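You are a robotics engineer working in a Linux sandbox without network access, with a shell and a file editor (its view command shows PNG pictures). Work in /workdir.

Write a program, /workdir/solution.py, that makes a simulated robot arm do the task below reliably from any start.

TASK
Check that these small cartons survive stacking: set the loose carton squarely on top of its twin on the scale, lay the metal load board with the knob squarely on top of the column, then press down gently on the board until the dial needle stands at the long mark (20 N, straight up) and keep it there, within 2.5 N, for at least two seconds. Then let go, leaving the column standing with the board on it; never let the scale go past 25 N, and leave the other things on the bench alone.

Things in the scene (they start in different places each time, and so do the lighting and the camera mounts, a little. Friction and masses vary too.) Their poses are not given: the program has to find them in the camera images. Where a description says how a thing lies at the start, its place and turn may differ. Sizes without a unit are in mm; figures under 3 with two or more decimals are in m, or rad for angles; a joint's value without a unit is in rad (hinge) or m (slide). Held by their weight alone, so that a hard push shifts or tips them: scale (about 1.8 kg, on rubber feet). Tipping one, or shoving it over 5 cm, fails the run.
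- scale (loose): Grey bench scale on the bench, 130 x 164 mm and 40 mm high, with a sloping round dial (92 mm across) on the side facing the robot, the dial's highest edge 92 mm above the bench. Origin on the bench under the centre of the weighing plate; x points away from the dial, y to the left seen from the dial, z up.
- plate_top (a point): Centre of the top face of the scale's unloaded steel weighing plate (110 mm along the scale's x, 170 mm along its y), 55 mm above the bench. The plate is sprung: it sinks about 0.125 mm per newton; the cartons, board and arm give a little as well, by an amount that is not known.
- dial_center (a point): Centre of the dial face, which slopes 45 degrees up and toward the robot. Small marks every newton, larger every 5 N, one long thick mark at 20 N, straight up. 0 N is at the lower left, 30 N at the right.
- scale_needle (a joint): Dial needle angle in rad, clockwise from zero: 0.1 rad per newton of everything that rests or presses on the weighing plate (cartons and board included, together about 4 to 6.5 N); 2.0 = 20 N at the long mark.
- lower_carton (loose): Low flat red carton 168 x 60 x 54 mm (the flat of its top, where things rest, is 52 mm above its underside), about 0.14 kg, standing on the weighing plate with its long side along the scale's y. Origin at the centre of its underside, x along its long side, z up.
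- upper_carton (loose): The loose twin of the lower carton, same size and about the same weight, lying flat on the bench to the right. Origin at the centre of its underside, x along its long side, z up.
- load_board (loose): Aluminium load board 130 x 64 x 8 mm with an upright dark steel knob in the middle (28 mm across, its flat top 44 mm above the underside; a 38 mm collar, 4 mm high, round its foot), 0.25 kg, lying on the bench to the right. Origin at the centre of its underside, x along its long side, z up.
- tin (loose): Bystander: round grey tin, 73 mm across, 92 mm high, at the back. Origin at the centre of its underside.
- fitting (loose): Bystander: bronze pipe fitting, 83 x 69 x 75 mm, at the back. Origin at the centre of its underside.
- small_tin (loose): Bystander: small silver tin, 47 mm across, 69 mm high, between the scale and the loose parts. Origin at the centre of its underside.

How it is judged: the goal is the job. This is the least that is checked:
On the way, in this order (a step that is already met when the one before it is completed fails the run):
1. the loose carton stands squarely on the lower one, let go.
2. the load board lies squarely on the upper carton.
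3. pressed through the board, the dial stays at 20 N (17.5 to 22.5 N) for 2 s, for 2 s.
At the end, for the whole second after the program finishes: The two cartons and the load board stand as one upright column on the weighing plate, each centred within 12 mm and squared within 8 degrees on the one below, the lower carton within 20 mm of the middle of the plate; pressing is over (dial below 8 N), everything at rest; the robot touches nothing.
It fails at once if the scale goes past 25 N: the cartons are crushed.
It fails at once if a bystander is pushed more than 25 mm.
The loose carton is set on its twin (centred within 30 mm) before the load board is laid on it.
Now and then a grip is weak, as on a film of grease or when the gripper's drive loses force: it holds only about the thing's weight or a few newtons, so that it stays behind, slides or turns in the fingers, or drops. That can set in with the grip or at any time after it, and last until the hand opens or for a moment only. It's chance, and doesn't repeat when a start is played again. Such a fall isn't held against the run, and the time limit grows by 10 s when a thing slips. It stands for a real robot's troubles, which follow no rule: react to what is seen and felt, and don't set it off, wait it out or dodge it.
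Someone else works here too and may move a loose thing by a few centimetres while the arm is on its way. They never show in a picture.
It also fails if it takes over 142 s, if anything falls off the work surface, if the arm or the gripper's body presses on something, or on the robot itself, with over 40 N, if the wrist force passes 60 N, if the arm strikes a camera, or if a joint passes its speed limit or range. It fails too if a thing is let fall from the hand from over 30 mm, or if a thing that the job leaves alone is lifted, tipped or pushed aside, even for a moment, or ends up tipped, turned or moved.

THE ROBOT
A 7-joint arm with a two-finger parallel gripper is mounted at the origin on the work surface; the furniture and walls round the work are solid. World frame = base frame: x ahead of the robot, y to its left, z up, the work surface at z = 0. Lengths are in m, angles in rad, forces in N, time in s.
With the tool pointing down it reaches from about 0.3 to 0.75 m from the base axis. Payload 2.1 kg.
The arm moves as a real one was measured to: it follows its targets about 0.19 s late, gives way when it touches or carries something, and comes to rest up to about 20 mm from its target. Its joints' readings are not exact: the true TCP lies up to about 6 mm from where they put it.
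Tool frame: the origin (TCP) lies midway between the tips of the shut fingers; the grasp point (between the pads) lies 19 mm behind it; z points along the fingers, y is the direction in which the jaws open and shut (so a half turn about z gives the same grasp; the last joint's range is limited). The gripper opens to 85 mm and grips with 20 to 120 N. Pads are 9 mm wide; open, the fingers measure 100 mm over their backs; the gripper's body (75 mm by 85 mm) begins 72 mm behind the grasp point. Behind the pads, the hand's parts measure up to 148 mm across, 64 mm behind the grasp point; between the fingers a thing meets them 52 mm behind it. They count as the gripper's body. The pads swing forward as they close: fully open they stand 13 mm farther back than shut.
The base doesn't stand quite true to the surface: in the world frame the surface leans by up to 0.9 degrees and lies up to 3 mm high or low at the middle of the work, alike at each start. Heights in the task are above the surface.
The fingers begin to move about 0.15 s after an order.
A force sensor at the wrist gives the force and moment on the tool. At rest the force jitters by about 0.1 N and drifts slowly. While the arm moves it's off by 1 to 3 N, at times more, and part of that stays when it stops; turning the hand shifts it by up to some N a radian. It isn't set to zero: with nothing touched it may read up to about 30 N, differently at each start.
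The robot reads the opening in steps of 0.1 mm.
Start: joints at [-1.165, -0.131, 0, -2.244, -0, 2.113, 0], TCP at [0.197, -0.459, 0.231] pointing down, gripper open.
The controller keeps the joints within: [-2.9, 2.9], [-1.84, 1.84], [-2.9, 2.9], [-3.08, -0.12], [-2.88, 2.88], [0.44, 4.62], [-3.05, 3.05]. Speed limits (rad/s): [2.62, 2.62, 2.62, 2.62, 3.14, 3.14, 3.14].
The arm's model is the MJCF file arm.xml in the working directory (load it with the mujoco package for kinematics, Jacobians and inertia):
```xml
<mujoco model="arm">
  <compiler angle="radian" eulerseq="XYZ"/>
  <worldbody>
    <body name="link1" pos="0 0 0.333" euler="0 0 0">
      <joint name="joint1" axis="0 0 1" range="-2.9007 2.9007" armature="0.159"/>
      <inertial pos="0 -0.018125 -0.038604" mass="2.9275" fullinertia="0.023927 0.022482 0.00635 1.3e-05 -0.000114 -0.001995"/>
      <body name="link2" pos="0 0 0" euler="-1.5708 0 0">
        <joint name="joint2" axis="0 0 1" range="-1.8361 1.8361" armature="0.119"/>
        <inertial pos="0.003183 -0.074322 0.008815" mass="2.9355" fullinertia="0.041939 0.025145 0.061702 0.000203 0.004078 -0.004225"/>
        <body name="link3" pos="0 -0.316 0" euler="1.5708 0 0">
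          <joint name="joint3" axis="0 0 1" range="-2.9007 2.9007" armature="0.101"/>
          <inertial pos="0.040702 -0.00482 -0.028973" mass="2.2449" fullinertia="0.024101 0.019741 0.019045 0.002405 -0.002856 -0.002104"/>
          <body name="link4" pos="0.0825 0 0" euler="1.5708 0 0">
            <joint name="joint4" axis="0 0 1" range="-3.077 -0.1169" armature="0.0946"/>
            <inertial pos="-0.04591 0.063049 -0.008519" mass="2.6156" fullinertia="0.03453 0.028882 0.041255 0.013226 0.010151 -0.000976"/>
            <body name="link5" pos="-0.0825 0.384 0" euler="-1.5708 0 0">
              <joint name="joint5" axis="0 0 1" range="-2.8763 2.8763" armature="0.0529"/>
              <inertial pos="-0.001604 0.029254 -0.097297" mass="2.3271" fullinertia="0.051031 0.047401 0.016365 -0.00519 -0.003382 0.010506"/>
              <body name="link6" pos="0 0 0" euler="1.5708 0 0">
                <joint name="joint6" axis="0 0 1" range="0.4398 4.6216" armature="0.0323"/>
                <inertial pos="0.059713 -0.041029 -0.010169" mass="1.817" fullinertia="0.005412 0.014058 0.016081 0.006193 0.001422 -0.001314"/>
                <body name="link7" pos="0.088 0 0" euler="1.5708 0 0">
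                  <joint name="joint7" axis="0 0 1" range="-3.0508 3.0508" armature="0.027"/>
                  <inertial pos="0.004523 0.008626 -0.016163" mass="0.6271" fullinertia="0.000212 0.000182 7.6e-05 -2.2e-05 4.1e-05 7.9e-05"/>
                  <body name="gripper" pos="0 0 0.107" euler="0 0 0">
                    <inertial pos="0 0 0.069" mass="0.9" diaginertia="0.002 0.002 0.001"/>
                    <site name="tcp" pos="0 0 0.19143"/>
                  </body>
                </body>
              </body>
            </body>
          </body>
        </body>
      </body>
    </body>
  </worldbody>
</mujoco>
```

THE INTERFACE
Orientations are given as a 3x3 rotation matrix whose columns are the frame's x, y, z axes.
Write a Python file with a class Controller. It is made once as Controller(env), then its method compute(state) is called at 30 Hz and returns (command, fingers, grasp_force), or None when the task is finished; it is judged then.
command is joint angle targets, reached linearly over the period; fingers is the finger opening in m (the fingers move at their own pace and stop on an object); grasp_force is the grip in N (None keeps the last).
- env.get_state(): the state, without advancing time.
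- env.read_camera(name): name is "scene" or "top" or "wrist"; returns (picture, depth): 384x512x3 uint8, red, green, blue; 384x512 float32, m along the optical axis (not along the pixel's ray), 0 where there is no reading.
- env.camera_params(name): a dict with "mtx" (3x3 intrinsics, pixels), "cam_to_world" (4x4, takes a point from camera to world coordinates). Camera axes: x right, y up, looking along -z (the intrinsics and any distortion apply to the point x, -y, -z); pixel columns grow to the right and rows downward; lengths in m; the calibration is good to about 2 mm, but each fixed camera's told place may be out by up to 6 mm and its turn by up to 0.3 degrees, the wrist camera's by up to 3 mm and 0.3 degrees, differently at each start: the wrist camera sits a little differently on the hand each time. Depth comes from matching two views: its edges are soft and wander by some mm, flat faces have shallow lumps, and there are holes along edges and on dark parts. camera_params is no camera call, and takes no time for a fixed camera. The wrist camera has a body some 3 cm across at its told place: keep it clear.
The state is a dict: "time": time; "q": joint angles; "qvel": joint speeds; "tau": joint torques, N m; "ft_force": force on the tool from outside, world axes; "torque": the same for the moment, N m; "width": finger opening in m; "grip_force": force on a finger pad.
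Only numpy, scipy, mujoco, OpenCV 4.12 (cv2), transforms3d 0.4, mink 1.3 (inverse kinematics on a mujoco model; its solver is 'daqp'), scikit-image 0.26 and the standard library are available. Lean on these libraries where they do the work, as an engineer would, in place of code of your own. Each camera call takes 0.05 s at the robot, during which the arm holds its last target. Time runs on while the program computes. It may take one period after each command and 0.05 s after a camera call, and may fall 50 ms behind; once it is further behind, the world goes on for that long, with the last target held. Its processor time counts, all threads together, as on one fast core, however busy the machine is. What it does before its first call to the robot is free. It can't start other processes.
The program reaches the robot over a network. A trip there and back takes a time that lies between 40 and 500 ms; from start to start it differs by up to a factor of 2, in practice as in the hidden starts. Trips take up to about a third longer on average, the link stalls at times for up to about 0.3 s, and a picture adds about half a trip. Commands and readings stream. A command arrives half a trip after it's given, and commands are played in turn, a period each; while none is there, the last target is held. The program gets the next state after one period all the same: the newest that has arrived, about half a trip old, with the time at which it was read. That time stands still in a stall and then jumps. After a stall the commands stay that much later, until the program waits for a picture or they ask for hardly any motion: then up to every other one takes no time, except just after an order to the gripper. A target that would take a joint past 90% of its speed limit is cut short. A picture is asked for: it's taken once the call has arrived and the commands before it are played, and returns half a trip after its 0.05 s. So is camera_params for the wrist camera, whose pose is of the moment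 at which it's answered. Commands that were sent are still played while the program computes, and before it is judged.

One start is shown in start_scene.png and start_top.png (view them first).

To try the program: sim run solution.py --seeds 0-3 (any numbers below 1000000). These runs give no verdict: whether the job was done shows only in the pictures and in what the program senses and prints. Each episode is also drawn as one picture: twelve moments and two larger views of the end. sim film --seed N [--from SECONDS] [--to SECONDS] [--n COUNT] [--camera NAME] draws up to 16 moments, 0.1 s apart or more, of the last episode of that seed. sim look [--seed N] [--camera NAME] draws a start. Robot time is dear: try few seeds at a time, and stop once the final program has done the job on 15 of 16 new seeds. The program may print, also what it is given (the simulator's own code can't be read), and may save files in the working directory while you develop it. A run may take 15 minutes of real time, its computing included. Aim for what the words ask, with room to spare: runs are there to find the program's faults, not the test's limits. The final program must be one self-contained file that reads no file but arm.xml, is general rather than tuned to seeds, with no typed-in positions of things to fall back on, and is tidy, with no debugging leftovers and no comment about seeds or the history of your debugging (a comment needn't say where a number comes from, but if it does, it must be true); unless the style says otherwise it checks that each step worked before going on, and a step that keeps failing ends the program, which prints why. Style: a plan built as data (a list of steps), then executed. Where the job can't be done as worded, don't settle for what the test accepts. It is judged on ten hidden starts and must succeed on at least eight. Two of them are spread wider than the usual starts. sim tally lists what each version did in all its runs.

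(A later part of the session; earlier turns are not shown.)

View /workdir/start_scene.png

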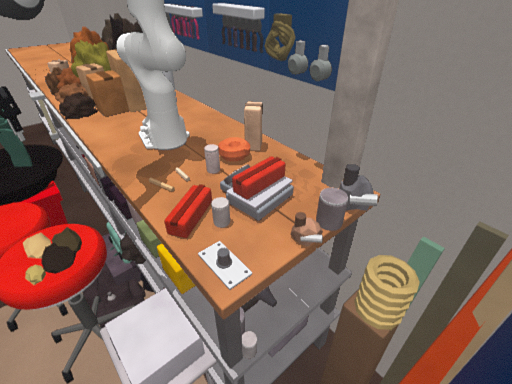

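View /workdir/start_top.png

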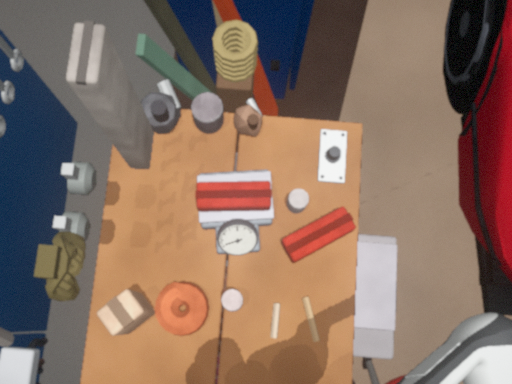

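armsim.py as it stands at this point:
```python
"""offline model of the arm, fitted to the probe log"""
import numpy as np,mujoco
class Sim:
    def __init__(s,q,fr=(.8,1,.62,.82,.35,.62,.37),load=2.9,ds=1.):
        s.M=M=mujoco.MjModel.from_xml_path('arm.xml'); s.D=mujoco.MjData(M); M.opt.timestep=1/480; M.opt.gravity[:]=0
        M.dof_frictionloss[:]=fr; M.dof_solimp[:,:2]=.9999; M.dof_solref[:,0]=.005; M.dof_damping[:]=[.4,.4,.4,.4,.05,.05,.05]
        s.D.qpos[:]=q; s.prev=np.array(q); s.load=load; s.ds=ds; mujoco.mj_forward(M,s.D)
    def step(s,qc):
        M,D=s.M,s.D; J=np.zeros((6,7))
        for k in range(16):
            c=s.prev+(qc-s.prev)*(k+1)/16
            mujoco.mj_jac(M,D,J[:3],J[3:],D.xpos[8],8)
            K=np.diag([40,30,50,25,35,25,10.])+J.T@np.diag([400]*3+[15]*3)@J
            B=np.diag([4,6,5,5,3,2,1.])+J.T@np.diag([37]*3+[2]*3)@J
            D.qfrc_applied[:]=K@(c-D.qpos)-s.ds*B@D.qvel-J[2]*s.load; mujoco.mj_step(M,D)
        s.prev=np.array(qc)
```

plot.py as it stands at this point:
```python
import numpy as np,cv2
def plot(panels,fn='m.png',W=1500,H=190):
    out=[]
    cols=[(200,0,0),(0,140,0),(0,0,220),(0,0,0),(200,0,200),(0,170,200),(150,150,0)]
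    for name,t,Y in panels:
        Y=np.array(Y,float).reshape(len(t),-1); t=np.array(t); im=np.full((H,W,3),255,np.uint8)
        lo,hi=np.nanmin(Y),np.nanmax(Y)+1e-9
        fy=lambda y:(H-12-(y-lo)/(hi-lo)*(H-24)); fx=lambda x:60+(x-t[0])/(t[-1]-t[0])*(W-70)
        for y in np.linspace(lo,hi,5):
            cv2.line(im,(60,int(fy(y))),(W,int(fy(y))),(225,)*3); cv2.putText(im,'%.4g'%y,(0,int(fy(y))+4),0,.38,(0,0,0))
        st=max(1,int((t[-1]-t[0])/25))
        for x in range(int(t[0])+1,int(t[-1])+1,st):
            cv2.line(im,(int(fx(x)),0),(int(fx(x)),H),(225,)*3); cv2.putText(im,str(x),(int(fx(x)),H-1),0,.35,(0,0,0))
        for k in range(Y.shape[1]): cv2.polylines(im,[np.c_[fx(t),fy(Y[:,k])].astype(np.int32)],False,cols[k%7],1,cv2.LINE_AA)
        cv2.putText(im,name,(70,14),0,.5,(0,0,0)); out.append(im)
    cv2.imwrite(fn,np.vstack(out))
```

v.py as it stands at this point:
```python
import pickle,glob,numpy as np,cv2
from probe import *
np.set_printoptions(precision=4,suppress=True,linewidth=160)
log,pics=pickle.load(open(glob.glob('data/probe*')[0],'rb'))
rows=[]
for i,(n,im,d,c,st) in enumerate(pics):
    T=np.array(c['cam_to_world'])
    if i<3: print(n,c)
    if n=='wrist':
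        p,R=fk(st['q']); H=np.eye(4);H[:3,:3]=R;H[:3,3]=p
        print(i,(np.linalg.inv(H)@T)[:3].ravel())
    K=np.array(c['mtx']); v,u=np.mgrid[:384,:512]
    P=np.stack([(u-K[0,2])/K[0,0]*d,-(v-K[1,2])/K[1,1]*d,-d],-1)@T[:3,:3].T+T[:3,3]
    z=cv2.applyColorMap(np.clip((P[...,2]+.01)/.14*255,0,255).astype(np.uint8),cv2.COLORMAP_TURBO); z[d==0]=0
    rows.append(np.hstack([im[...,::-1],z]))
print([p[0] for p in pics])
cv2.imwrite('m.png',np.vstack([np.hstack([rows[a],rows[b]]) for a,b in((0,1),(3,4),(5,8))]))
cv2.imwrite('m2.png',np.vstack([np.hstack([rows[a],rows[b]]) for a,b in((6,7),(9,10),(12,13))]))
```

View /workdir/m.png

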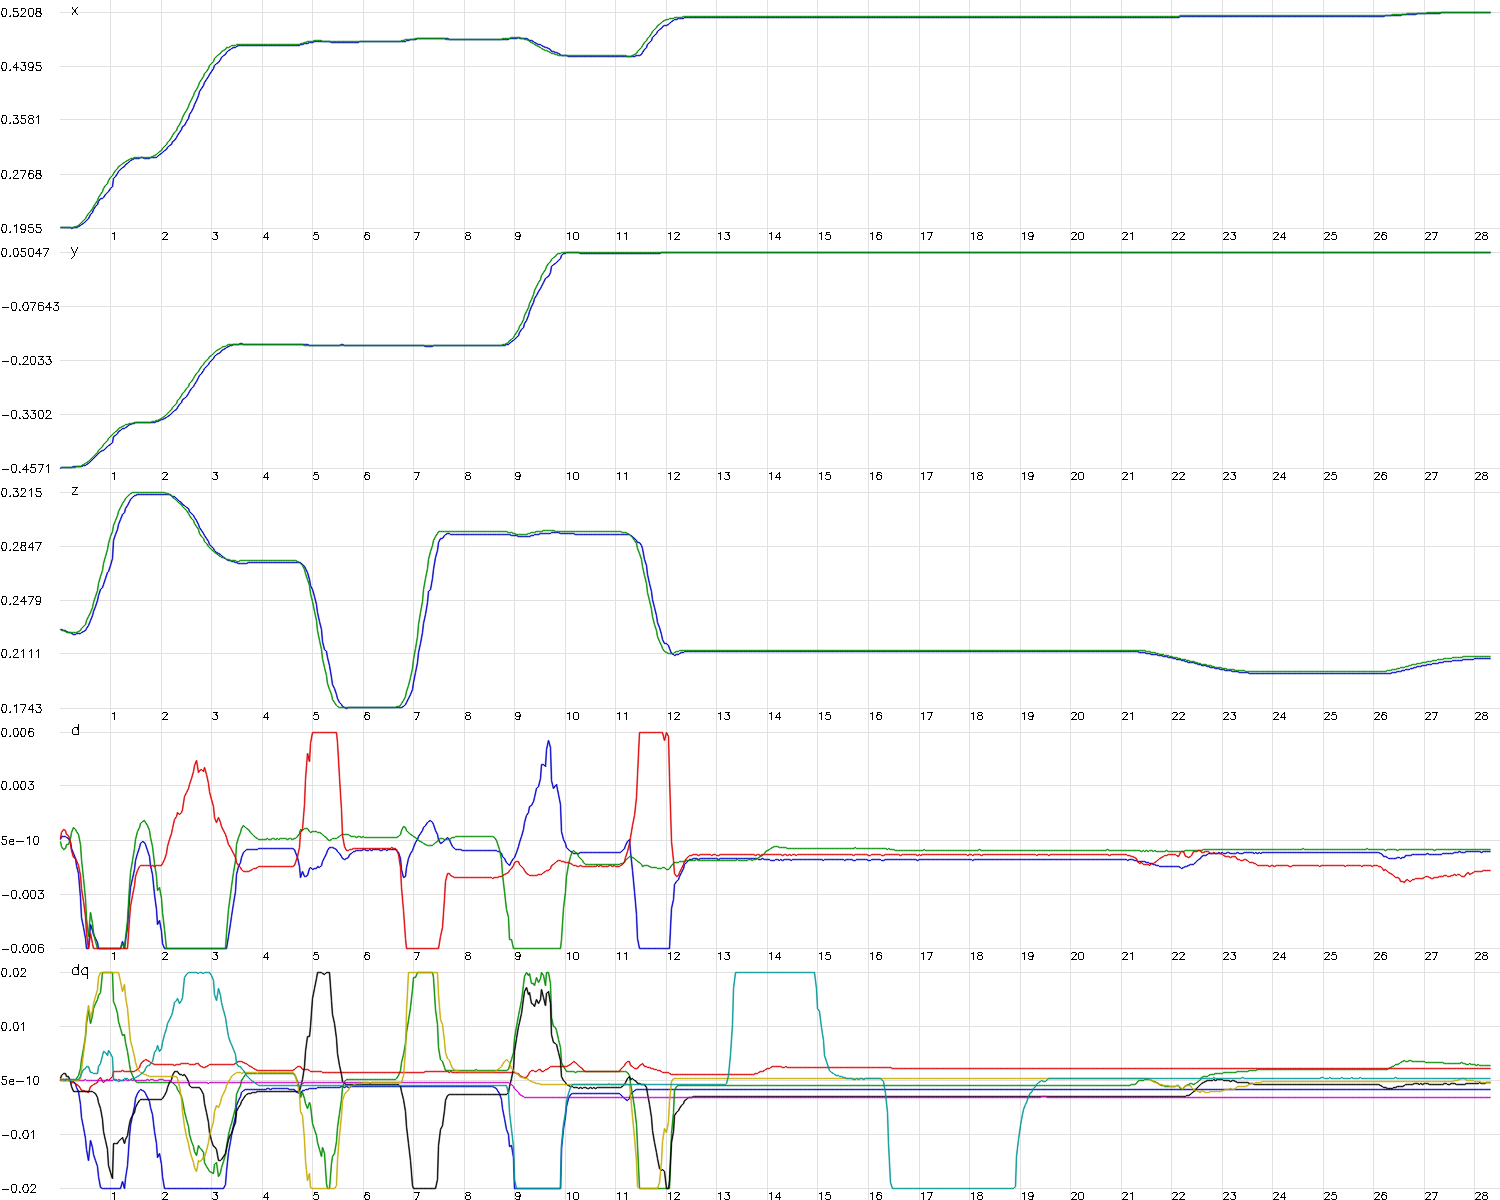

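```bash
cd /workdir; cat > solution.py <<'EOF'
"""Stack two cartons and a load board on a scale, press them to 20 N, and let go.

The job is the list PLAN at the end of the file.  Every step is a generator that yields once per
control period and checks its own result; a failed step sends the plan back to the step it names.

Poses are 4x4 matrices in the world frame.  A part's pose is that of its top face: origin in the
middle, x along the long side, z up.
"""
from collections import Counter, deque
from dataclasses import dataclass
from itertools import product

import cv2
import mink
import mujoco
import numpy as np
from scipy.optimize import least_squares
from scipy.spatial import cKDTree
from scipy.spatial.transform import Rotation

RATE = 30                       # control periods per second
UP = np.array([0.0, 0.0, 1.0])
LEFT = np.array([0.0, 1.0, 0.0])


class StepFailed(Exception):
    """A step did not have the result it should have."""


class Blocked(StepFailed):
    """The hand met more force than the move allows."""


# ---------------------------------------------------------------------------------- the parts

@dataclass(frozen=True)
class Part:
    name: str
    colour: str         # which of a View's colour masks shows it
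    size: tuple         # of the top face
    height: float       # of the top face above the underside
    knob: float         # how far a knob stands above the top face
    weight: float
    grip_width: float
    grip_height: float  # of the TCP above the top face
    grip_shifts: tuple  # places along the part where it may be gripped
    opening: float      # of the fingers on the way in and out


CARTON = dict(colour="red", size=(0.164, 0.060), height=0.052, knob=0.0, weight=1.4,
              grip_width=0.060, grip_height=-0.038, grip_shifts=(0, -0.015, 0.015, -0.03, 0.03),
              opening=0.083)
LOWER = Part("lower carton", **CARTON)
UPPER = Part("loose carton", **CARTON)
BOARD = Part("load board", colour="pale", size=(0.130, 0.064), height=0.008, knob=0.036,
             weight=2.45, grip_width=0.028, grip_height=0.009, grip_shifts=(0,), opening=0.065)

GRIP_FORCE = 60.0
LEAN = np.radians(15)   # the hand leans along a part, which keeps the wrist off the wall at the scale
HOVER = 0.035           # height of the fingertips over a part while looking at it
CARRY_GAP = 0.028       # height of a carried part over the column
TEST_LIFT = 0.015
SQUARE_OFFSET, SQUARE_TURN = 0.006, np.radians(4)

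TEST_LOAD = 20.0
LOAD_BAND = 1.2         # the hold counts while the load is this near the mark
HOLD_TIME = 3.0
OVERLOAD = 22.5
COLUMN_WEIGHT = (3.0, 7.5)
NEEDLE_RAD_PER_N = 0.1
DIAL_RADIUS = 0.040     # of the pale face inside the rim


# ----------------------------------------------------------------------------------- geometry

def frame(position=(0, 0, 0), rotation=np.eye(3)):
    pose = np.eye(4)
    pose[:3, :3], pose[:3, 3] = rotation, position
    return pose


def face_frame(origin, normal, along):
    """The pose with its z along `normal` and its x as near `along` as that allows."""
    y = np.cross(normal, along)
    y /= np.linalg.norm(y)
    return frame(origin, np.column_stack([np.cross(y, normal), y, normal]))


def turned(axis, angle):
    return frame(rotation=Rotation.from_euler(axis, angle).as_matrix())


def raised(pose, dz):
    return frame(dz * UP) @ pose


def facing(pose, direction):
    """The same rectangle, turned half round if its x points against `direction`."""
    return pose if pose[:3, 0] @ direction >= 0 else pose @ turned("z", np.pi)


def in_frame(pose, points):
    return (points - pose[:3, 3]) @ pose[:3, :3]


def angle_between(a, b):
    return Rotation.from_matrix(a[:3, :3].T @ b[:3, :3]).magnitude()


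def outside_by(xy, size):
    """Signed distance of points from a centred rectangle, negative inside it."""
    return (np.abs(xy[..., :2]) - np.array(size) / 2).max(axis=-1)


DOWN = turned("x", np.pi)


def to_vector(tool):
    """Position, yaw, pitch and roll of a tool pose; all angles are zero pointing straight down."""
    return np.r_[tool[:3, 3], Rotation.from_matrix((tool @ DOWN)[:3, :3]).as_euler("ZYX")]


def from_vector(vector):
    return frame(vector[:3], Rotation.from_euler("ZYX", vector[3:]).as_matrix()) @ DOWN


def smooth_step(u):
    u = np.clip(u, 0, 1)
    return u ** 3 * (10 - 15 * u + 6 * u * u)


def fit_plane(points):
    """A point on the plane that most of the points lie in, and its upward normal."""
    points = points[::max(1, len(points) // 1500)].astype(float)
    inliers = points
    for _ in range(4):
        centre = inliers.mean(axis=0)
        normal = np.linalg.eigh(np.cov(inliers.T))[1][:, 0]
        distance = np.abs((points - centre) @ normal)
        inliers = points[distance <= max(0.003, np.median(distance))]
    return centre, normal * np.sign(normal[2])


# ------------------------------------------------------------------------------------- vision

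def grown(mask, pixels):
    return cv2.dilate(mask.astype(np.uint8), np.ones((2 * pixels + 1,) * 2, np.uint8)) > 0


def blobs(mask, least):
    """The connected patches of a mask that have at least `least` pixels, largest first."""
    _, labels, stats, _ = cv2.connectedComponentsWithStats(mask.astype(np.uint8))
    areas = stats[1:, cv2.CC_STAT_AREA]
    return [labels == i + 1 for i in np.argsort(-areas) if areas[i] >= least]


class View:
    """One picture, with a world point, a surface normal and a colour class for each pixel."""

    def __init__(self, image, depth, mtx, cam_to_world):
        self.image, self.mtx, self.camera = image, np.array(mtx), np.array(cam_to_world)
        self.eye = self.camera[:3, 3].astype(np.float32)
        depth = np.where(depth > 0, depth, cv2.medianBlur(depth, 5))
        self.valid = depth > 0
        rows, cols = np.indices(depth.shape, dtype=np.float32)
        to_ray = self.camera[:3, :3] @ np.diag([1, -1, -1]) @ np.linalg.inv(self.mtx)
        self.rays = cv2.transform(cv2.merge([cols, rows, np.ones_like(rows)]), to_ray)
        self.points = self.eye + self.rays * depth[..., None]

        soft = cv2.GaussianBlur(self.points, (0, 0), 2)
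        normals = np.cross(cv2.Sobel(soft, -1, 0, 1), cv2.Sobel(soft, -1, 1, 0))
        self.normals = normals / (np.linalg.norm(normals, axis=2, keepdims=True) + 1e-12)

        red, green, blue = cv2.split(image.astype(np.float32))
        _, saturation, value = cv2.split(cv2.cvtColor(image, cv2.COLOR_RGB2HSV))
        self.masks = {"red": self.valid & (red > 35) & (np.maximum(green, blue) < 0.4 * red),
                      "pale": self.valid & (saturation < 75) & (value > 60)}

    def near(self, position, radius, rise):
        """Mask of the points in an upright cylinder round a position."""
        offset = self.points - position.astype(np.float32)
        return (np.hypot(offset[..., 0], offset[..., 1]) < radius) & (np.abs(offset[..., 2]) < rise)

    def on_plane(self, pixels, plane):
        """Where the rays of some pixels meet the xy plane of a pose, in that pose's x and y."""
        eye, rays = in_frame(plane, self.eye), self.rays[pixels] @ plane[:3, :3]
        return (eye[:2] - rays[:, :2] * eye[2] / rays[:, 2:]).astype(np.float32)

    def surfaces(self):
        """A thinned cloud of everything that stands on the bench, without smeared edges."""
        square_on = -(self.normals * self.rays).sum(axis=2) > 0.3
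        return self.points[self.valid & square_on & (self.points[..., 2] > 0.02)][::3]


def rough_poses(view, part, ignore):
    """Level poses of the patches in an overhead view that look like the part, highest first."""
    x, y, z = cv2.split(view.points)
    reach = np.hypot(x, y)
    mask = view.masks[part.colour] & ~ignore & (x > 0) & (reach > 0.25) & (reach < 0.85)
    found = []
    for low, high in ((-0.02, 0.03), (0.02, 0.085), (0.085, 0.135), (0.135, 0.21), (-0.02, 0.135)):
        for blob in blobs(mask & (z > low) & (z < high), 500):
            level = frame(np.median(z[blob]) * UP)
            box = cv2.boxPoints(cv2.minAreaRect(view.on_plane(blob, level)))
            sides = sorted((box[1] - box[0], box[2] - box[1]), key=np.linalg.norm, reverse=True)
            misfit = np.abs(np.linalg.norm(sides, axis=1) - part.size).max()
            pose = face_frame(np.r_[box.mean(axis=0), level[2, 3]], UP, np.r_[sides[0], 0])
            repeated = any(np.linalg.norm(pose[:3, 3] - other[:3, 3]) < 0.03 for other in found)
            if misfit < 0.028 and not repeated and (not part.knob or has_knob(view, part, pose)):
                found.append(pose)
    return sorted(found, key=lambda pose: -pose[2, 3])


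def has_knob(view, part, pose):
    around = view.valid & view.near(pose[:3, 3], 0.025, 2 * part.knob)
    return (view.points[around][:, 2] > pose[2, 3] + 0.35 * part.knob).sum() > 15


def has_tape_up(view, pose):
    """Whether the raised tape that runs along a carton's top shows on this face."""
    x, y, z = np.abs(local := in_frame(pose, view.points[view.masks["red"]])).T
    face = (x < 0.07) & (z < 0.006)
    tape, beside = local[face & (y < 0.006), 2], local[face & (y > 0.014) & (y < 0.022), 2]
    return min(len(tape), len(beside)) > 20 and np.median(tape) - np.median(beside) > 0.0008


def fit_rectangle(edge, hidden, size):
    """Fit a rectangle of known size to a face's outline; returns (x, y, angle) or None.

    `edge` points lie on the rectangle.  `hidden` ones, where the view of the face is cut off,
    only have to lie inside it.  A common margin absorbs the softness of the depth edges.
    """
    outline = np.vstack([edge, hidden])

    def local(params):
        c, s = np.cos(params[2]), np.sin(params[2])
        return (outline - params[:2]) @ np.array([[c, -s], [s, c]])

    def residuals(params):
        distance = outside_by(local(params), size) - params[3]
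        distance[len(edge):] = np.maximum(distance[len(edge):], 0)
        return np.r_[distance, 2 * params[3]]

    centre, sides, degrees = cv2.minAreaRect(outline)
    starts = []
    for quarter, end in product((0, 1), (-1, 1)):
        angle = np.radians(degrees + 90 * quarter)
        slack = end * (size[0] - sides[quarter]) / 2
        starts.append(np.r_[centre + slack * np.array([np.cos(angle), np.sin(angle)]), angle, 0])
    fits = [least_squares(residuals, start, loss="soft_l1", f_scale=0.0015, max_nfev=15,
                          x_scale=[1, 1, 20, 1]) for start in starts]
    best = min(fits, key=lambda fit: fit.cost)
    gaps = np.abs(np.abs(local(best.x)[:len(edge)]) - np.array(size) / 2 - best.x[3])
    on_end, on_side = (gaps < 0.003).sum(axis=0)
    if on_end < 8 or on_side < 15 or abs(best.x[3]) > 0.005 or np.mean(np.abs(best.fun) < 0.004) < 0.8:
        return None
    return best.x[:3]


def locate(view, part, guess):
    """The pose of the part's top face near a guessed pose in a wrist view, or None."""
    coloured = view.masks[part.colour] & view.near(guess[:3, 3], 0.17, 0.07)
    level = coloured & (view.normals[..., 2] > 0.75) & view.near(guess[:3, 3], 0.15, 0.03)
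    for seed in blobs(level, 400)[:3]:
        face = seed
        for _ in range(2):
            centre, normal = fit_plane(view.points[face & (level | ~seed)])
            height = (view.points - centre.astype(np.float32)) @ normal.astype(np.float32)
            patches = blobs(coloured & (np.abs(height) < 0.004), 400)
            face = max(patches, key=lambda patch: (patch & seed).sum(), default=seed)
        contours, _ = cv2.findContours(face.astype(np.uint8), cv2.RETR_EXTERNAL, cv2.CHAIN_APPROX_NONE)
        cols, rows = max(contours, key=len)[::3, 0].T
        cover = view.valid & (height > 0.007)
        cover[[0, -1]] = cover[:, [0, -1]] = True
        is_edge = (grown(view.valid & (height < -0.004), 4) & ~grown(cover, 5))[rows, cols]
        plane = face_frame(centre, normal, guess[:3, 0])
        outline = view.on_plane((rows, cols), raised(plane, -0.002))
        fit = fit_rectangle(outline[is_edge], outline[~is_edge], part.size)
        if fit is not None:
            return facing(plane @ frame((*fit[:2], 0)) @ turned("z", fit[2]), guess[:3, 0])
    return None


def still_in_place(view, carton, pose):
    """Whether what shows of a carton under the carried part fits the pose it had."""
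    local = in_frame(pose, view.points[view.masks["red"] & view.near(pose[:3, 3], 0.16, 0.06)])
    local = local[(local[:, 2] > -0.8 * carton.height) & (local[:, 2] < 0.004)]
    distance = outside_by(local, carton.size)
    on_side = np.abs(distance[local[:, 2] < -0.008]) < 0.006
    return len(on_side) > 40 and on_side.mean() > 0.7 and np.mean(distance < 0.006) > 0.85


def read_dial(view, carton):
    """The load that the needle shows, or None.  `carton` is the lower carton's pose, x to the left."""
    expected = (carton[:3, 1] + UP) / np.sqrt(2)
    spot = (carton @ [0, 0.1, -0.045, 1])[:3]
    sloping = view.masks["pale"] & view.near(spot, 0.08, 0.05) & (view.normals @ expected > 0.93)
    patches = blobs(grown(sloping, 2), 800)
    if not patches:
        return None
    centre, normal = fit_plane(view.points[patches[0] & sloping])
    dial = face_frame(centre, normal, UP)

    # Straighten the face: columns run up the dial and rows clockwise, at `step` metres a pixel.
    step, half = 0.0005, 120
    to_world = dial[:, [0, 1, 3]] @ np.array([[step, 0, -half * step], [0, -step, half * step], [0, 0, 1]])
    to_pixel = view.mtx @ np.diag([1, -1, -1]) @ np.linalg.inv(view.camera)[:3] @ to_world
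    grey = cv2.warpPerspective(cv2.cvtColor(view.image, cv2.COLOR_RGB2GRAY), to_pixel, (2 * half,) * 2,
                               flags=cv2.INTER_LINEAR | cv2.WARP_INVERSE_MAP).astype(np.float32) + 1
    paper = cv2.morphologyEx(grey, cv2.MORPH_CLOSE, cv2.getStructuringElement(cv2.MORPH_ELLIPSE, (31, 31)))
    ink = np.clip(1 - grey / paper - 0.25, 0, 0.3)

    hubness = cv2.GaussianBlur(ink, (0, 0), 6)[half - 40:half + 40, half - 40:half + 40]
    hub = np.array(cv2.minMaxLoc(hubness)[3], float) + half - 40
    polar = cv2.warpPolar(ink, (60, 720), tuple(hub), 60, cv2.INTER_LINEAR)
    darkness = polar[:, 20:54].mean(axis=1)
    around = np.argmax(darkness) + np.arange(-16, 17)
    if darkness.max() < 0.1 or np.mean(darkness > darkness.max() / 2) > 0.08:
        return None
    angle = np.average(around, weights=darkness[around % 720]) * np.pi / 360
    return TEST_LOAD + ((angle + np.pi) % (2 * np.pi) - np.pi) / NEEDLE_RAD_PER_N


# ------------------------------------------------------------------------------------ the arm

class Arm:
    """Moves the hand along straight lines, making up for the arm's springiness and friction.

    The arm acts as a spring and damper between its joints and their targets.  The targets are
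    set off from the wanted angles by what that spring needs to supply the expected torque.
    """

    JOINT_STIFFNESS = np.diag([40.0, 30, 50, 25, 35, 25, 10])
    JOINT_DAMPING = np.diag([4.0, 6, 5, 5, 3, 2, 1])
    FLANGE_STIFFNESS = np.diag([400.0] * 3 + [15.0] * 3)
    FLANGE_DAMPING = np.diag([37.0] * 3 + [2.0] * 3)
    FRICTION = np.array([0.75, 0.95, 0.55, 0.78, 0.35, 0.57, 0.34])
    SAG = 3.2           # weight at the hand that the arm's own controller does not carry
    TURN_SPEED = 1.5
    ACCELERATION = 0.9

    def __init__(self):
        self.model = mujoco.MjModel.from_xml_path("arm.xml")
        self.kinematics = mink.Configuration(self.model)
        self.tool_task = mink.FrameTask("tcp", "site", position_cost=1.0, orientation_cost=0.5)
        self.elbow_task = mink.PostureTask(self.model, cost=[0, 0, 0.3, 0, 0, 0, 0])
        self.elbow_task.set_target(np.zeros(7))
        self.limits = [mink.ConfigurationLimit(self.model, min_distance_from_limits=0.12)]
        self.forces = deque(maxlen=5)
        self.trips = []                 # measured round trips of the network
        self.sliding = np.zeros(7)      # the way each joint last moved, -1 to 1
        self.trim = np.zeros(7)         # torque learned from where the arm came to rest
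        self.payload = self.push = 0.0
        self.opening = 0.085
        self.held_width = None

    def start(self, state):
        self.sense(state)
        self.wanted = deque([np.array(state["q"])] * 3, maxlen=3)
        self.goal = self.tool()
        self.untouched = self.force()

    def sense(self, state):
        self.state = state
        self.forces.append(np.array(state["ft_force"]))

    def force(self):
        return np.median(self.forces, axis=0)

    def tool(self, q=None):
        self.kinematics.update(np.array(self.state["q"]) if q is None else q)
        return self.kinematics.get_transform_frame_to_world("tcp", "site").as_matrix()

    def solve(self, pose, q, rounds=3):
        self.kinematics.update(q)
        self.tool_task.set_target(mink.SE3.from_matrix(pose))
        for _ in range(rounds):
            step = mink.solve_ik(self.kinematics, [self.tool_task, self.elbow_task], 1.0, "daqp",
                                 damping=1e-5, limits=self.limits)
            self.kinematics.integrate_inplace(step, 1.0)
        return self.kinematics.q

    def reaches(self, pose):
        bearing, yaw = np.arctan2(pose[1, 3], pose[0, 3]), to_vector(pose)[3]
        if abs(bearing - yaw) > 2.75:
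            return False
        q = self.solve(pose, np.array([bearing, 0.4, 0, -2.0, 0, 2.4, bearing - yaw]), rounds=8)
        return q[3] < -0.8 and np.abs(self.tool(q) - pose).max() < 0.002

    def dynamics(self):
        """Stiffness, damping and inertia at the wanted angles, and the torque of 1 N upward."""
        self.kinematics.update(self.wanted[-1])
        data, flange, tip = self.kinematics.data, np.zeros((6, 7)), np.zeros((3, 7))
        mujoco.mj_jacBody(self.model, data, flange[:3], flange[3:], self.model.body("gripper").id)
        mujoco.mj_jacSite(self.model, data, tip, None, self.model.site("tcp").id)
        return (self.JOINT_STIFFNESS + flange.T @ self.FLANGE_STIFFNESS @ flange,
                self.JOINT_DAMPING + flange.T @ self.FLANGE_DAMPING @ flange,
                self.kinematics.get_inertia_matrix(), tip[2])

    def command(self):
        """Advance one period toward `goal`; returns what the robot is to be sent."""
        self.wanted.append(self.solve(self.goal, self.wanted[-1]))
        older, old, q = self.wanted
        self.sliding = np.clip(self.sliding + np.clip((q - old) / 0.0007, -0.5, 0.5), -1, 1)
        stiffness, damping, inertia, lift = self.dynamics()
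        torque = (self.FRICTION * self.sliding + self.trim + lift * (self.SAG + self.payload - self.push)
                  + damping @ (q - old) * RATE + inertia @ (q - 2 * old + older) * RATE ** 2)
        return q + np.linalg.solve(stiffness, torque), self.opening, GRIP_FORCE

    def learn(self):
        """At rest and touching nothing: take out most of the error that is left."""
        error = np.clip(self.wanted[-1] - self.state["q"], -0.04, 0.04)
        self.trim += 0.6 * self.dynamics()[0] @ error
        self.untouched = self.force()

    def halt(self):
        """Make the place where the hand is its goal."""
        self.goal = self.tool()
        self.wanted.extend([self.solve(self.goal, self.wanted[-1], rounds=6)] * 3)

    def tick(self, limit=20.0):
        """One period, watching for a collision and for the loss of what is held."""
        yield
        if self.held_width and self.state["width"] < self.held_width - 0.012:
            raise StepFailed("it slipped out of the fingers")
        if limit and np.linalg.norm(self.force() - self.untouched) > limit:
            self.halt()
            raise Blocked("the hand ran into something")

    def wait(self, seconds, limit=20.0):
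        for _ in range(round(seconds * RATE)):
            yield from self.tick(limit)

    def rest(self, limit=20.0):
        """Wait until the readings show the arm at rest after the last command."""
        played = self.state["time"] + np.median(self.trips) + 0.25
        while self.state["time"] < played + (0.8 if np.abs(self.state["qvel"]).max() > 0.03 else 0):
            yield from self.tick(limit)

    def move(self, *poses, speed=0.4, limit=20.0):
        """Move through the poses, rounding off the corners between them."""
        origin = to_vector(self.goal)
        legs = np.diff([origin] + [to_vector(pose) for pose in poses], axis=0)
        lengths, turns = np.linalg.norm(legs[:, :3], axis=1), np.linalg.norm(legs[:, 3:], axis=1)
        times = np.max([1.9 * lengths / speed, np.sqrt(5.8 * lengths / self.ACCELERATION),
                        1.9 * turns / self.TURN_SPEED, np.sqrt(2 * turns)], axis=0) + 1e-3
        starts = np.r_[0, np.cumsum(times[:-1] - 0.4 * np.minimum(times[:-1], times[1:]))]
        for i in range(int((starts[-1] + times[-1]) * RATE) + 1):
            self.goal = from_vector(origin + smooth_step(((i + 1) / RATE - starts) / times) @ legs)
            yield from self.tick(limit)

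    def travel(self, pose, height, speed=0.45):
        """Go up to a safe height, across, and down to the pose."""
        if np.linalg.norm((pose - self.goal)[:2, 3]) < 0.04 and angle_between(pose, self.goal) < 0.5:
            height = 0
        ends = [raised(end, max(0, height - end[2, 3])) for end in (self.goal, pose)]
        yield from self.move(*ends, pose, speed=speed)

    def fingers(self, opening):
        """Open or shut the fingers, and wait until they stand still."""
        self.opening = opening
        started = self.state["time"] + np.median(self.trips) + 0.3
        widths = deque(maxlen=4)
        while self.state["time"] < started + 2:
            now = self.state["time"]
            yield
            if self.state["time"] > now:
                widths.append(self.state["width"])
            if now > started and np.ptp(widths) < 0.0005:
                return

    def release(self, opening):
        self.held_width, self.payload = None, 0.0
        yield from self.fingers(opening)


def hand_outline(opening):
    """Points on the parts of the hand that come nearest to things beside it, in the tool frame."""
    fingers = product([0], [-opening / 2 - 0.012, opening / 2 + 0.012], np.arange(-0.065, -0.005, 0.015))
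    knuckles = product([-0.015, 0.015], [-0.072, 0.072], [-0.075, -0.1])
    body = product([-0.038, 0.038], [-0.04, 0, 0.04], [-0.09, -0.12, -0.15])
    camera = product([-0.1, -0.07], [-0.02, 0.02], [-0.15])
    return np.array([*fingers, *knuckles, *body, *camera])


def grip_pose(part, pose, shift=0.0):
    """The tool pose that grips a part, with the middle of the pads `shift` along it."""
    return pose @ frame((shift + 0.02 * np.sin(LEAN), 0, part.grip_height)) @ turned("y", -LEAN) @ DOWN


def hover_pose(part, grip):
    return raised(grip, part.knob + HOVER - part.grip_height)


# ------------------------------------------------------------------------------------ the job

class Controller:
    MAX_FAILURES = 4    # of any one step

    def __init__(self, env):
        self.env = env
        self.arm = Arm()
        self.poses = {}         # where each part was last seen; a part is missing while it is lost
        self.held = None
        self.in_hand = None     # pose of the held part in the tool frame
        self.program = self.execute(PLAN)

    def compute(self, state):
        self.arm.sense(state)
        try:
            next(self.program)
        except StopIteration:
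            return None
        return self.arm.command()

    def execute(self, plan):
        self.connect()
        names, failures, index = [step.name for step in plan], Counter(), 0
        while index < len(plan):
            step = plan[index]
            try:
                yield from step.action(self, *step.parts)
                self.say(f"done: {step.name}")
                index += 1
            except StepFailed as reason:
                self.say(f"failed: {step.name}: {reason}")
                failures[step.name] += 1
                yield from self.get_clear()
                if failures[step.name] >= self.MAX_FAILURES:
                    self.say(f"giving up: '{step.name}' keeps failing, last because {reason}")
                    return
                index = names.index(step.back_to or step.name)

    # Helpers of the steps

    def say(self, text):
        print(f"[{self.arm.state['time']:5.1f} s] {text}")

    def connect(self):
        """Time the network, and find where the wrist camera sits on the hand."""
        asked = self.env.get_state()["time"]
        camera = self.env.camera_params("wrist")
        self.arm.start(self.env.get_state())
        self.arm.trips.append(self.arm.state["time"] - asked)
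        self.wrist_mtx = camera["mtx"]
        self.wrist_mount = np.linalg.inv(self.arm.tool()) @ camera["cam_to_world"]
        self.parked = self.arm.tool()

    def picture(self, camera):
        asked = self.env.get_state()["time"]
        image, depth = self.env.read_camera(camera)
        self.arm.sense(self.env.get_state())
        self.arm.trips.append((self.arm.state["time"] - asked - 0.05) / 1.5)
        if camera == "wrist":
            return View(image, depth, self.wrist_mtx, self.arm.tool() @ self.wrist_mount)
        params = self.env.camera_params(camera)
        return View(image, depth, params["mtx"], params["cam_to_world"])

    def look(self):
        """Let the free hand come to rest and take a picture from the wrist."""
        yield from self.arm.wait(0.3)
        view = self.picture("wrist")
        for _ in range(4):
            yield
        self.arm.learn()
        return view

    def see(self, view, part, guess):
        pose = locate(view, part, guess)
        if pose is None:
            self.poses.pop(part, None)
            raise StepFailed(f"the {part.name} is not where it was expected")
        self.poses[part] = pose
        return pose

    def safe_height(self):
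        return max(pose[2, 3] + part.knob for part, pose in self.poses.items()) + 0.045

    def covered(self, part):
        """Whether another part lies on this one."""
        offsets = [in_frame(self.poses[part], pose[:3, 3]) for other, pose in self.poses.items()
                   if other is not part]
        return any(offset[2] > 0 and outside_by(offset, part.size) < 0 for offset in offsets)

    def choose_grip(self, part, cloud):
        """The grip that best keeps the hand clear of other things, within the arm's reach."""
        pose = self.poses[part]
        tops = [(self.poses[other] @ [x * other.size[0], y * other.size[1], 0, 1])[:3]
                for other in self.poses if other is not part
                for x, y in product(np.linspace(-0.5, 0.5, 12), np.linspace(-0.5, 0.5, 5))]
        cloud = cloud[outside_by(in_frame(pose, cloud), part.size) > 0.008]
        others = cKDTree(np.vstack([cloud, self.tall_things, *tops]))
        outline = hand_outline(part.opening)

        def cost(option):
            grip, shift = option
            gap = others.query(outline @ grip[:3, :3].T + grip[:3, 3], distance_upper_bound=0.03)[0].min()
            yaw = to_vector(grip)[3]
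            turning = abs(yaw - to_vector(self.arm.goal)[3]) + abs(yaw - np.pi / 4)
            return max(0, 0.018 - gap) + 0.15 * abs(shift) + 0.001 * turning

        options = [(grip_pose(part, pose @ turned("z", turn), shift), shift)
                   for turn, shift in product((0, np.pi), part.grip_shifts)]
        for grip, _ in sorted(options, key=cost):
            if self.arm.reaches(grip):
                return grip
        raise StepFailed(f"the {part.name} is out of reach")

    def see_in_hand(self, view):
        tool = self.arm.tool()
        pose = locate(view, self.held, tool @ self.in_hand)
        if pose is None:
            raise StepFailed(f"the {self.held.name} is not in the hand")
        seen = np.linalg.inv(tool) @ pose
        slid, swung = np.linalg.norm((seen - self.in_hand)[:3, 3]), angle_between(seen, self.in_hand)
        self.in_hand, self.poses[self.held] = seen, pose
        return slid, swung

    def seat(self, support):
        """The tool pose at which the held part lies squarely on the support."""
        top = facing(self.poses[support], LEFT) @ frame(self.held.height * UP)
        return top @ np.linalg.inv(self.in_hand)

    def set_down(self, pose, depth):
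        """Lower the held part to a pose and on, by up to `depth`, until it is borne; let go."""
        part, arm = self.held, self.arm
        try:
            for below in np.arange(0.006, 0.006 + depth, 0.006):
                yield from arm.move(raised(pose, -below), speed=0.04, limit=8.0)
                yield from arm.rest(limit=8.0)
                if arm.force()[2] - arm.untouched[2] > 0.5 * part.weight + 0.8:
                    break
            else:
                raise StepFailed(f"nothing bears the {part.name}")
        except Blocked:
            yield from arm.rest(limit=None)
        arm.halt()
        self.poses[part], self.held = arm.goal @ self.in_hand, None
        yield from arm.release(part.opening)

    def get_clear(self):
        """After a failure: stop pressing, put down what is still held, and back away upward."""
        arm = self.arm
        arm.push = 0.0
        arm.halt()
        yield from arm.wait(0.1, limit=None) if not arm.held_width else ()
        if self.held:
            part = self.held
            try:
                yield from arm.rest(limit=None)
                yield from self.set_down(arm.goal, depth=0.2)
            except StepFailed:
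                self.held = None
                self.poses.pop(part, None)
                yield from arm.release(part.opening)
        yield from arm.move(raised(arm.goal, 0.06), limit=None)
        yield from arm.rest(limit=None)
        arm.untouched = arm.force()

    # The steps

    def survey(self):
        """Find any part whose place is not known with the top camera, the arm out of its way."""
        missing = [part for part in (LOWER, UPPER, BOARD) if part not in self.poses]
        if not missing:
            return
        if np.linalg.norm((self.arm.goal - self.parked)[:2, 3]) > 0.05:
            yield from self.arm.travel(self.parked, 0.26, speed=0.6)
            yield from self.arm.wait(0.2)
        view = self.picture("top")
        self.bench_things = view.surfaces()
        self.tall_things = self.bench_things[self.bench_things[:, 2] > 0.2]
        for part in missing:
            taken = np.zeros_like(view.valid)
            for other, pose in self.poses.items():
                if other.colour == part.colour:
                    local = in_frame(pose, view.points)
                    taken |= (outside_by(local, other.size) < 0.012) & (np.abs(local[..., 2]) < 0.025)
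            found = rough_poses(view, part, taken)
            if part is LOWER:
                found = [pose for pose in found if 0.085 < pose[2, 3] < 0.135]
            if not found:
                raise StepFailed(f"the top camera does not show the {part.name}")
            self.poses[part] = found[0]

    def measure(self, part):
        """Look at a part on the scale closely, with the hand turned as it will be for stacking."""
        yield from self.survey()
        if not self.covered(part):
            guess = facing(self.poses[part], LEFT)
            yield from self.arm.travel(raised(hover_pose(part, grip_pose(part, guess)), 0.02),
                                       self.safe_height())
            self.see((yield from self.look()), part, guess)

    def pick(self, part):
        """Grip a part and lift it a little, to see that it comes along."""
        arm = self.arm
        yield from self.survey()
        arm.opening = part.opening
        grip = self.choose_grip(part, self.bench_things)
        for _ in range(4):
            yield from arm.travel(hover_pose(part, grip), self.safe_height())
            view = yield from self.look()
            pose = self.see(view, part, self.poses[part])
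            cloud = view.surfaces()
            aimed, grip = grip, self.choose_grip(part, cloud[in_frame(arm.tool(), cloud)[:, 2] > 0.005])
            if np.linalg.norm((grip - aimed)[:2, 3]) < 0.018 and angle_between(grip, aimed) < 0.2:
                break
        else:
            raise StepFailed(f"the {part.name} does not stay in one place")
        if not (has_knob(view, part, pose) if part.knob else has_tape_up(view, pose)):
            raise StepFailed(f"the {part.name} does not lie right side up, and I cannot turn it over")

        yield from arm.move(raised(hover_pose(part, grip), -0.012), grip, speed=0.1, limit=7.0)
        yield from arm.rest(limit=7.0)
        if np.linalg.norm((arm.tool() - grip)[:3, 3]) > 0.003:
            arm.learn()
            yield from arm.rest(limit=7.0)
        yield from arm.fingers(0.0)
        if abs(arm.state["width"] - part.grip_width) > 0.006:
            width = arm.state["width"]
            yield from arm.release(part.opening)
            raise StepFailed(f"the fingers shut to {1000 * width:.0f} mm")

        self.held, self.in_hand = part, np.linalg.inv(arm.tool()) @ facing(pose, grip[:3, 0])
        arm.held_width, arm.payload = arm.state["width"], part.weight
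        yield from arm.move(raised(grip, TEST_LIFT), speed=0.06)
        expected = self.in_hand
        _, swung = self.see_in_hand((yield from self.look()))
        sunk = (arm.goal @ expected)[2, 3] - (arm.goal @ self.in_hand)[2, 3]
        if sunk > 0.005 or swung > np.radians(15):
            raise StepFailed(f"the {part.name} slides in the fingers")

    def place(self, part, support):
        """Carry the held part over its support, and set it down squarely."""
        arm = self.arm
        above = raised(self.seat(support), CARRY_GAP)
        yield from arm.travel(above, above[2, 3], speed=0.35)
        view = yield from self.look()
        self.see_in_hand(view)
        if not still_in_place(view, support, self.poses[support]):
            self.say(f"the {support.name} may have moved: looking at it from the side")
            yield from arm.move(frame(0.075 * facing(self.poses[support], LEFT)[:3, 1]) @ arm.goal)
            self.see((yield from self.look()), support, self.poses[support])
            yield from arm.move(raised(self.seat(support), CARRY_GAP))
            self.see_in_hand((yield from self.look()))
        seat = self.seat(support)
        yield from arm.move(raised(seat, 0.014), speed=0.08, limit=8.0)
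        yield from self.set_down(seat, depth=0.03)

    def check_square(self, part, support):
        yield from self.measure(part)
        self.require_square(part, support)

    def require_square(self, part, support, slack=1.0):
        if support not in self.poses:
            raise StepFailed(f"the {support.name} is lost")
        below = self.poses[support]
        pose = facing(self.poses[part], below[:3, 0])
        offset, turn = in_frame(below, pose[:3, 3]), angle_between(pose, below)
        off_centre, off_height = np.hypot(*offset[:2]), offset[2] - part.height
        report = (f"the {part.name} is {1000 * off_centre:.1f} mm and {np.degrees(turn):.1f} deg "
                  f"off the {support.name}")
        if off_centre > slack * SQUARE_OFFSET or turn > slack * SQUARE_TURN or abs(off_height) > 0.01:
            raise StepFailed(report)
        self.say(report)

    def press_pose(self, height):
        """Shut fingertips `height` over the knob, the wrist camera on the side of the dial."""
        board = facing(self.poses[BOARD], LEFT)
        return face_frame((board @ [0, 0, BOARD.knob + height, 1])[:3], UP, -board[:3, 1]) @ DOWN

    def look_at_scale(self):
        """From over the knob: see the board, and read the weight of the column off the dial."""
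        self.arm.opening = 0.0
        yield from self.arm.travel(self.press_pose(HOVER), self.safe_height() - 0.01)
        view = yield from self.look()
        self.see(view, BOARD, self.poses[BOARD])
        weight = read_dial(view, facing(self.poses[LOWER], LEFT))
        if weight is None:
            raise StepFailed("the dial cannot be read")
        if not COLUMN_WEIGHT[0] < weight < COLUMN_WEIGHT[1]:
            raise StepFailed(f"the dial shows {weight:.1f} N for the column alone")
        return weight

    def press(self):
        """Press on the knob in shrinking steps until the needle is at the mark, and hold it there."""
        arm = self.arm
        weight = yield from self.look_at_scale()
        yield from arm.move(self.press_pose(0.015), self.press_pose(0.0), speed=0.04, limit=8.0)
        zero = arm.untouched[2] - weight

        def push_to(push, seconds):
            for arm.push in np.linspace(arm.push, push, round(seconds * RATE) + 1)[1:]:
                yield
                if arm.force()[2] - zero > OVERLOAD:
                    raise StepFailed("the load is getting too high")
                if arm.tool()[2, 3] < arm.goal[2, 3] - 0.022:
                    raise StepFailed("the fingers are not borne by the knob")

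        load, since, deadline = weight, None, arm.state["time"] + 25
        while since is None or arm.state["time"] < since + HOLD_TIME:
            if arm.state["time"] > deadline:
                raise StepFailed("the needle does not stay at the mark")
            if abs(TEST_LOAD - load) > LOAD_BAND / 2:
                change = np.clip(TEST_LOAD - load, -3.0, 10.0)
                yield from push_to(arm.push + change, 0.2 + abs(change) / 5)
            yield from push_to(arm.push, 0.4)
            load = read_dial(self.picture("wrist"), facing(self.poses[LOWER], LEFT))
            read_at = arm.state["time"]
            yield from push_to(arm.push, 0.15)
            felt = arm.force()[2] - zero
            if load is None or abs(load - felt) > 3.5:
                raise StepFailed(f"the dial does not confirm the {felt:.1f} N felt at the wrist")
            zero += felt - load
            since = (since or read_at) if abs(load - TEST_LOAD) < LOAD_BAND else None
            self.say(f"dial {load:.1f} N")
        yield from push_to(0.0, 1.5)

    def check_column(self):
        yield from self.look_at_scale()
        self.require_square(BOARD, UPPER, slack=1.6)


@dataclass(frozen=True)
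class Step:
    name: str
    action: object
    parts: tuple = ()
    back_to: str = ""   # the step to go on from after a failure, if not this one


PLAN = [
    Step("find the parts", Controller.survey),
    Step("measure the lower carton", Controller.measure, (LOWER,)),
    Step("pick up the carton", Controller.pick, (UPPER,)),
    Step("stack the carton", Controller.place, (UPPER, LOWER), back_to="measure the lower carton"),
    Step("check the carton", Controller.check_square, (UPPER, LOWER), back_to="pick up the carton"),
    Step("pick up the board", Controller.pick, (BOARD,)),
    Step("lay the board", Controller.place, (BOARD, UPPER), back_to="check the carton"),
    Step("check the board", Controller.check_square, (BOARD, UPPER), back_to="pick up the board"),
    Step("press to the mark", Controller.press, back_to="check the board"),
    Step("let go and check the column", Controller.check_column, back_to="check the board"),
]
EOF
cat > t1.py <<'EOF'
import pickle,glob,numpy as np,cv2,time
import solution as S
np.set_printoptions(precision=4,suppress=True,linewidth=160)
log,pics=pickle.load(open(glob.glob('data/probe*')[0],'rb'))
def V(k):
    n,im,d,c,st=pics[k]; return S.View(im,d,c['mtx'],c['cam_to_world'])
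def show(p): return None if p is None else np.r_[p[:3,3]*1000,np.degrees(np.arctan2(p[1,0],p[0,0])),np.degrees(p[:2,2])].round(1)
t=time.process_time();v=V(0);print(time.process_time()-t)
ign=np.zeros_like(v.valid)
t=time.process_time();c=S.rough_poses(v,S.LOWER,ign); b=S.rough_poses(v,S.BOARD,ign);print(time.process_time()-t)
for p in c+b: print(show(p))
for k in (3,4,5,8,9,12):
    v=V(k)
    for part,g in((S.LOWER,c[0]),(S.UPPER,c[1]),(S.BOARD,b[0])):
        t=time.process_time();p=S.locate(v,part,g); print(k,part.name,show(p),round(time.process_time()-t,3), p is not None and (S.has_knob(v,part,p) if part.knob else S.has_tape_up(v,p)))
    print('dial',S.read_dial(v,S.facing(c[0],S.LEFT)))
# arm against offline model
from armsim import Sim
from collections import deque
from plot import plot
for fr,ld in ((1,3.3),(1.3,5),(.8,2)):
    a=S.Arm(); q=log[0][1]['q']; sim=Sim(q,fr=np.array((.8,1,.62,.82,.35,.62,.37))*fr,load=ld); T=[0]; Q=deque([q]*10)
    st=lambda:dict(time=T[0],q=sim.D.qpos.copy(),qvel=sim.D.qvel.copy(),ft_force=np.zeros(3),width=.08)
    a.start(st());a.trips=[.3]
    def prog():
        g1=S.grip_pose(S.LOWER,S.facing(c[0],S.LEFT)); g2=S.grip_pose(S.UPPER,S.facing(c[1],S.LEFT)); g3=S.grip_pose(S.BOARD,S.facing(b[0],S.LEFT))
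        print([a.reaches(g) for g in(g1,g2,g3)])
        for p,sp in((S.raised(g1,.09),.45),(S.raised(g2,.07),.45),(g2,.1),(S.raised(g2,.015),.06),(S.raised(g1,.08),.35),(S.raised(g1,.05),.04),(S.raised(g3,.06),.45),(g3,.1)):
            yield from a.travel(p,.15,sp); yield from a.rest()
            print(round(T[0],1),((a.tool()-p)[:3,3]*1000).round(1),np.degrees(S.angle_between(a.tool(),p)).round(2)); a.learn()
    L=[];t=time.process_time()
    for _ in prog():
        cmd=a.command()[0];Q.append(cmd); sim.step(Q.popleft()); T[0]+=1/30; a.sense(st()); L.append(cmd)
    print('cpu/tick',(time.process_time()-t)/len(L),'max cmd speed',np.abs(np.diff(L,axis=0)).max(0)*30)
EOF
python t1.py
```

```text
0.041183411
0.035536486999999894
[514.4 156.4 104.   83.2   0.    0. ]
[437.6 -78.7  47.9  28.2   0.    0. ]
[603.8 373.5  73.    1.8   0.    0. ]
[192.2 376.5  64.7  -3.7   0.    0. ]
[649.3 -50.4   6.1 -54.2   0.    0. ]
3 lower carton [529.6 137.5 105.5  82.1  -1.2   0.8] 0.027 True
3 loose carton [447.  -95.7  53.1  27.5  -0.4   0.8] 0.026 True
3 load board None 0.005 False
dial 1.3305237215961263
4 lower carton None 0.029 False
4 loose carton [446.9 -94.5  52.6  27.3  -0.3   0.5] 0.029 True
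4 load board None 0.005 False
dial None
5 lower carton [525.8 140.  108.5  81.3  -2.4   0.8] 0.027 True
5 loose carton [442.5 -92.1  55.1  27.5  -1.2   1.6] 0.028 True
5 load board None 0.005 False
dial 1.1076787144054023
8 lower carton [526.4 142.6 107.8  82.   -1.5   0.8] 0.026 True
8 loose carton [443.8 -89.   54.5  27.   -1.1   1.4] 0.029 True
8 load board None 0.005 False
dial 1.3310531104417507
9 lower carton [528.3 141.9 108.4  82.   -3.1   0.6] 0.028 True
9 loose carton [445.  -89.7  54.4  27.2  -0.8   0.8] 0.025 True
9 load board None 0.005 False
dial 2.0100652233921608
12 lower carton [527.  145.2 107.8  82.1  -0.8   0.8] 0.029 True
12 loose carton None 0.03 False
12 load board None 0.005 False
dial 1.3066523725589114
[np.True_, np.True_, np.True_]
3.9 [0.  0.1 0.1] 0.13
6.3 [-0.6  0.2 -2.2] 0.14
8.2 [1.1 0.6 1.6] 0.23
9.3 [0.6 0.1 0.6] 0.15
11.9 [0.3 0.6 0.4] 0.16
13.9 [-0.5  0.1 -0.1] 0.06
16.7 [ 0.8  0.6 -0.3] 0.21
18.4 [-0.2  0.2  0.3] 0.11
cpu/tick 0.0009183577536231889 max cmd speed [0.9513 0.9123 0.1256 0.8048 1.2987 0.8048 2.6319]
[np.True_, np.True_, np.True_]
3.9 [-1.7 -1.8 -2.8] 0.38
6.3 [-0.8  1.  -2. ] 0.52
8.2 [-0.1  1.1  1.6] 0.31
9.3 [ 3.5 -0.4 -1.6] 0.63
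11.9 [-2.7 -1.4 -0.4] 0.36
13.9 [-0.  -0.   0.9] 0.27
16.7 [-0.5 -0.4 -1.6] 0.51
18.4 [0.2 2.2 0.4] 0.26
cpu/tick 0.0009175467373188406 max cmd speed [0.9513 0.9133 0.1258 0.8063 1.2994 0.8046 2.6298]
[np.True_, np.True_, np.True_]
3.9 [1.3 1.5 2.5] 0.29
6.3 [ 0.  -0.3 -2. ] 0.31
8.2 [1.6 0.3 1.5] 0.2
9.3 [-1.4  0.3  2.2] 0.22
11.9 [ 2.1  1.7 -0. ] 0.24
13.9 [-0.6  0.3 -0.2] 0.08
16.7 [ 1.2  0.5 -0.3] 0.31
18.4 [ 0.4 -1.1  0.8] 0.14
cpu/tick 0.0009150519528985508 max cmd speed [0.9513 0.9115 0.1254 0.804  1.298  0.8049 2.6332]
```

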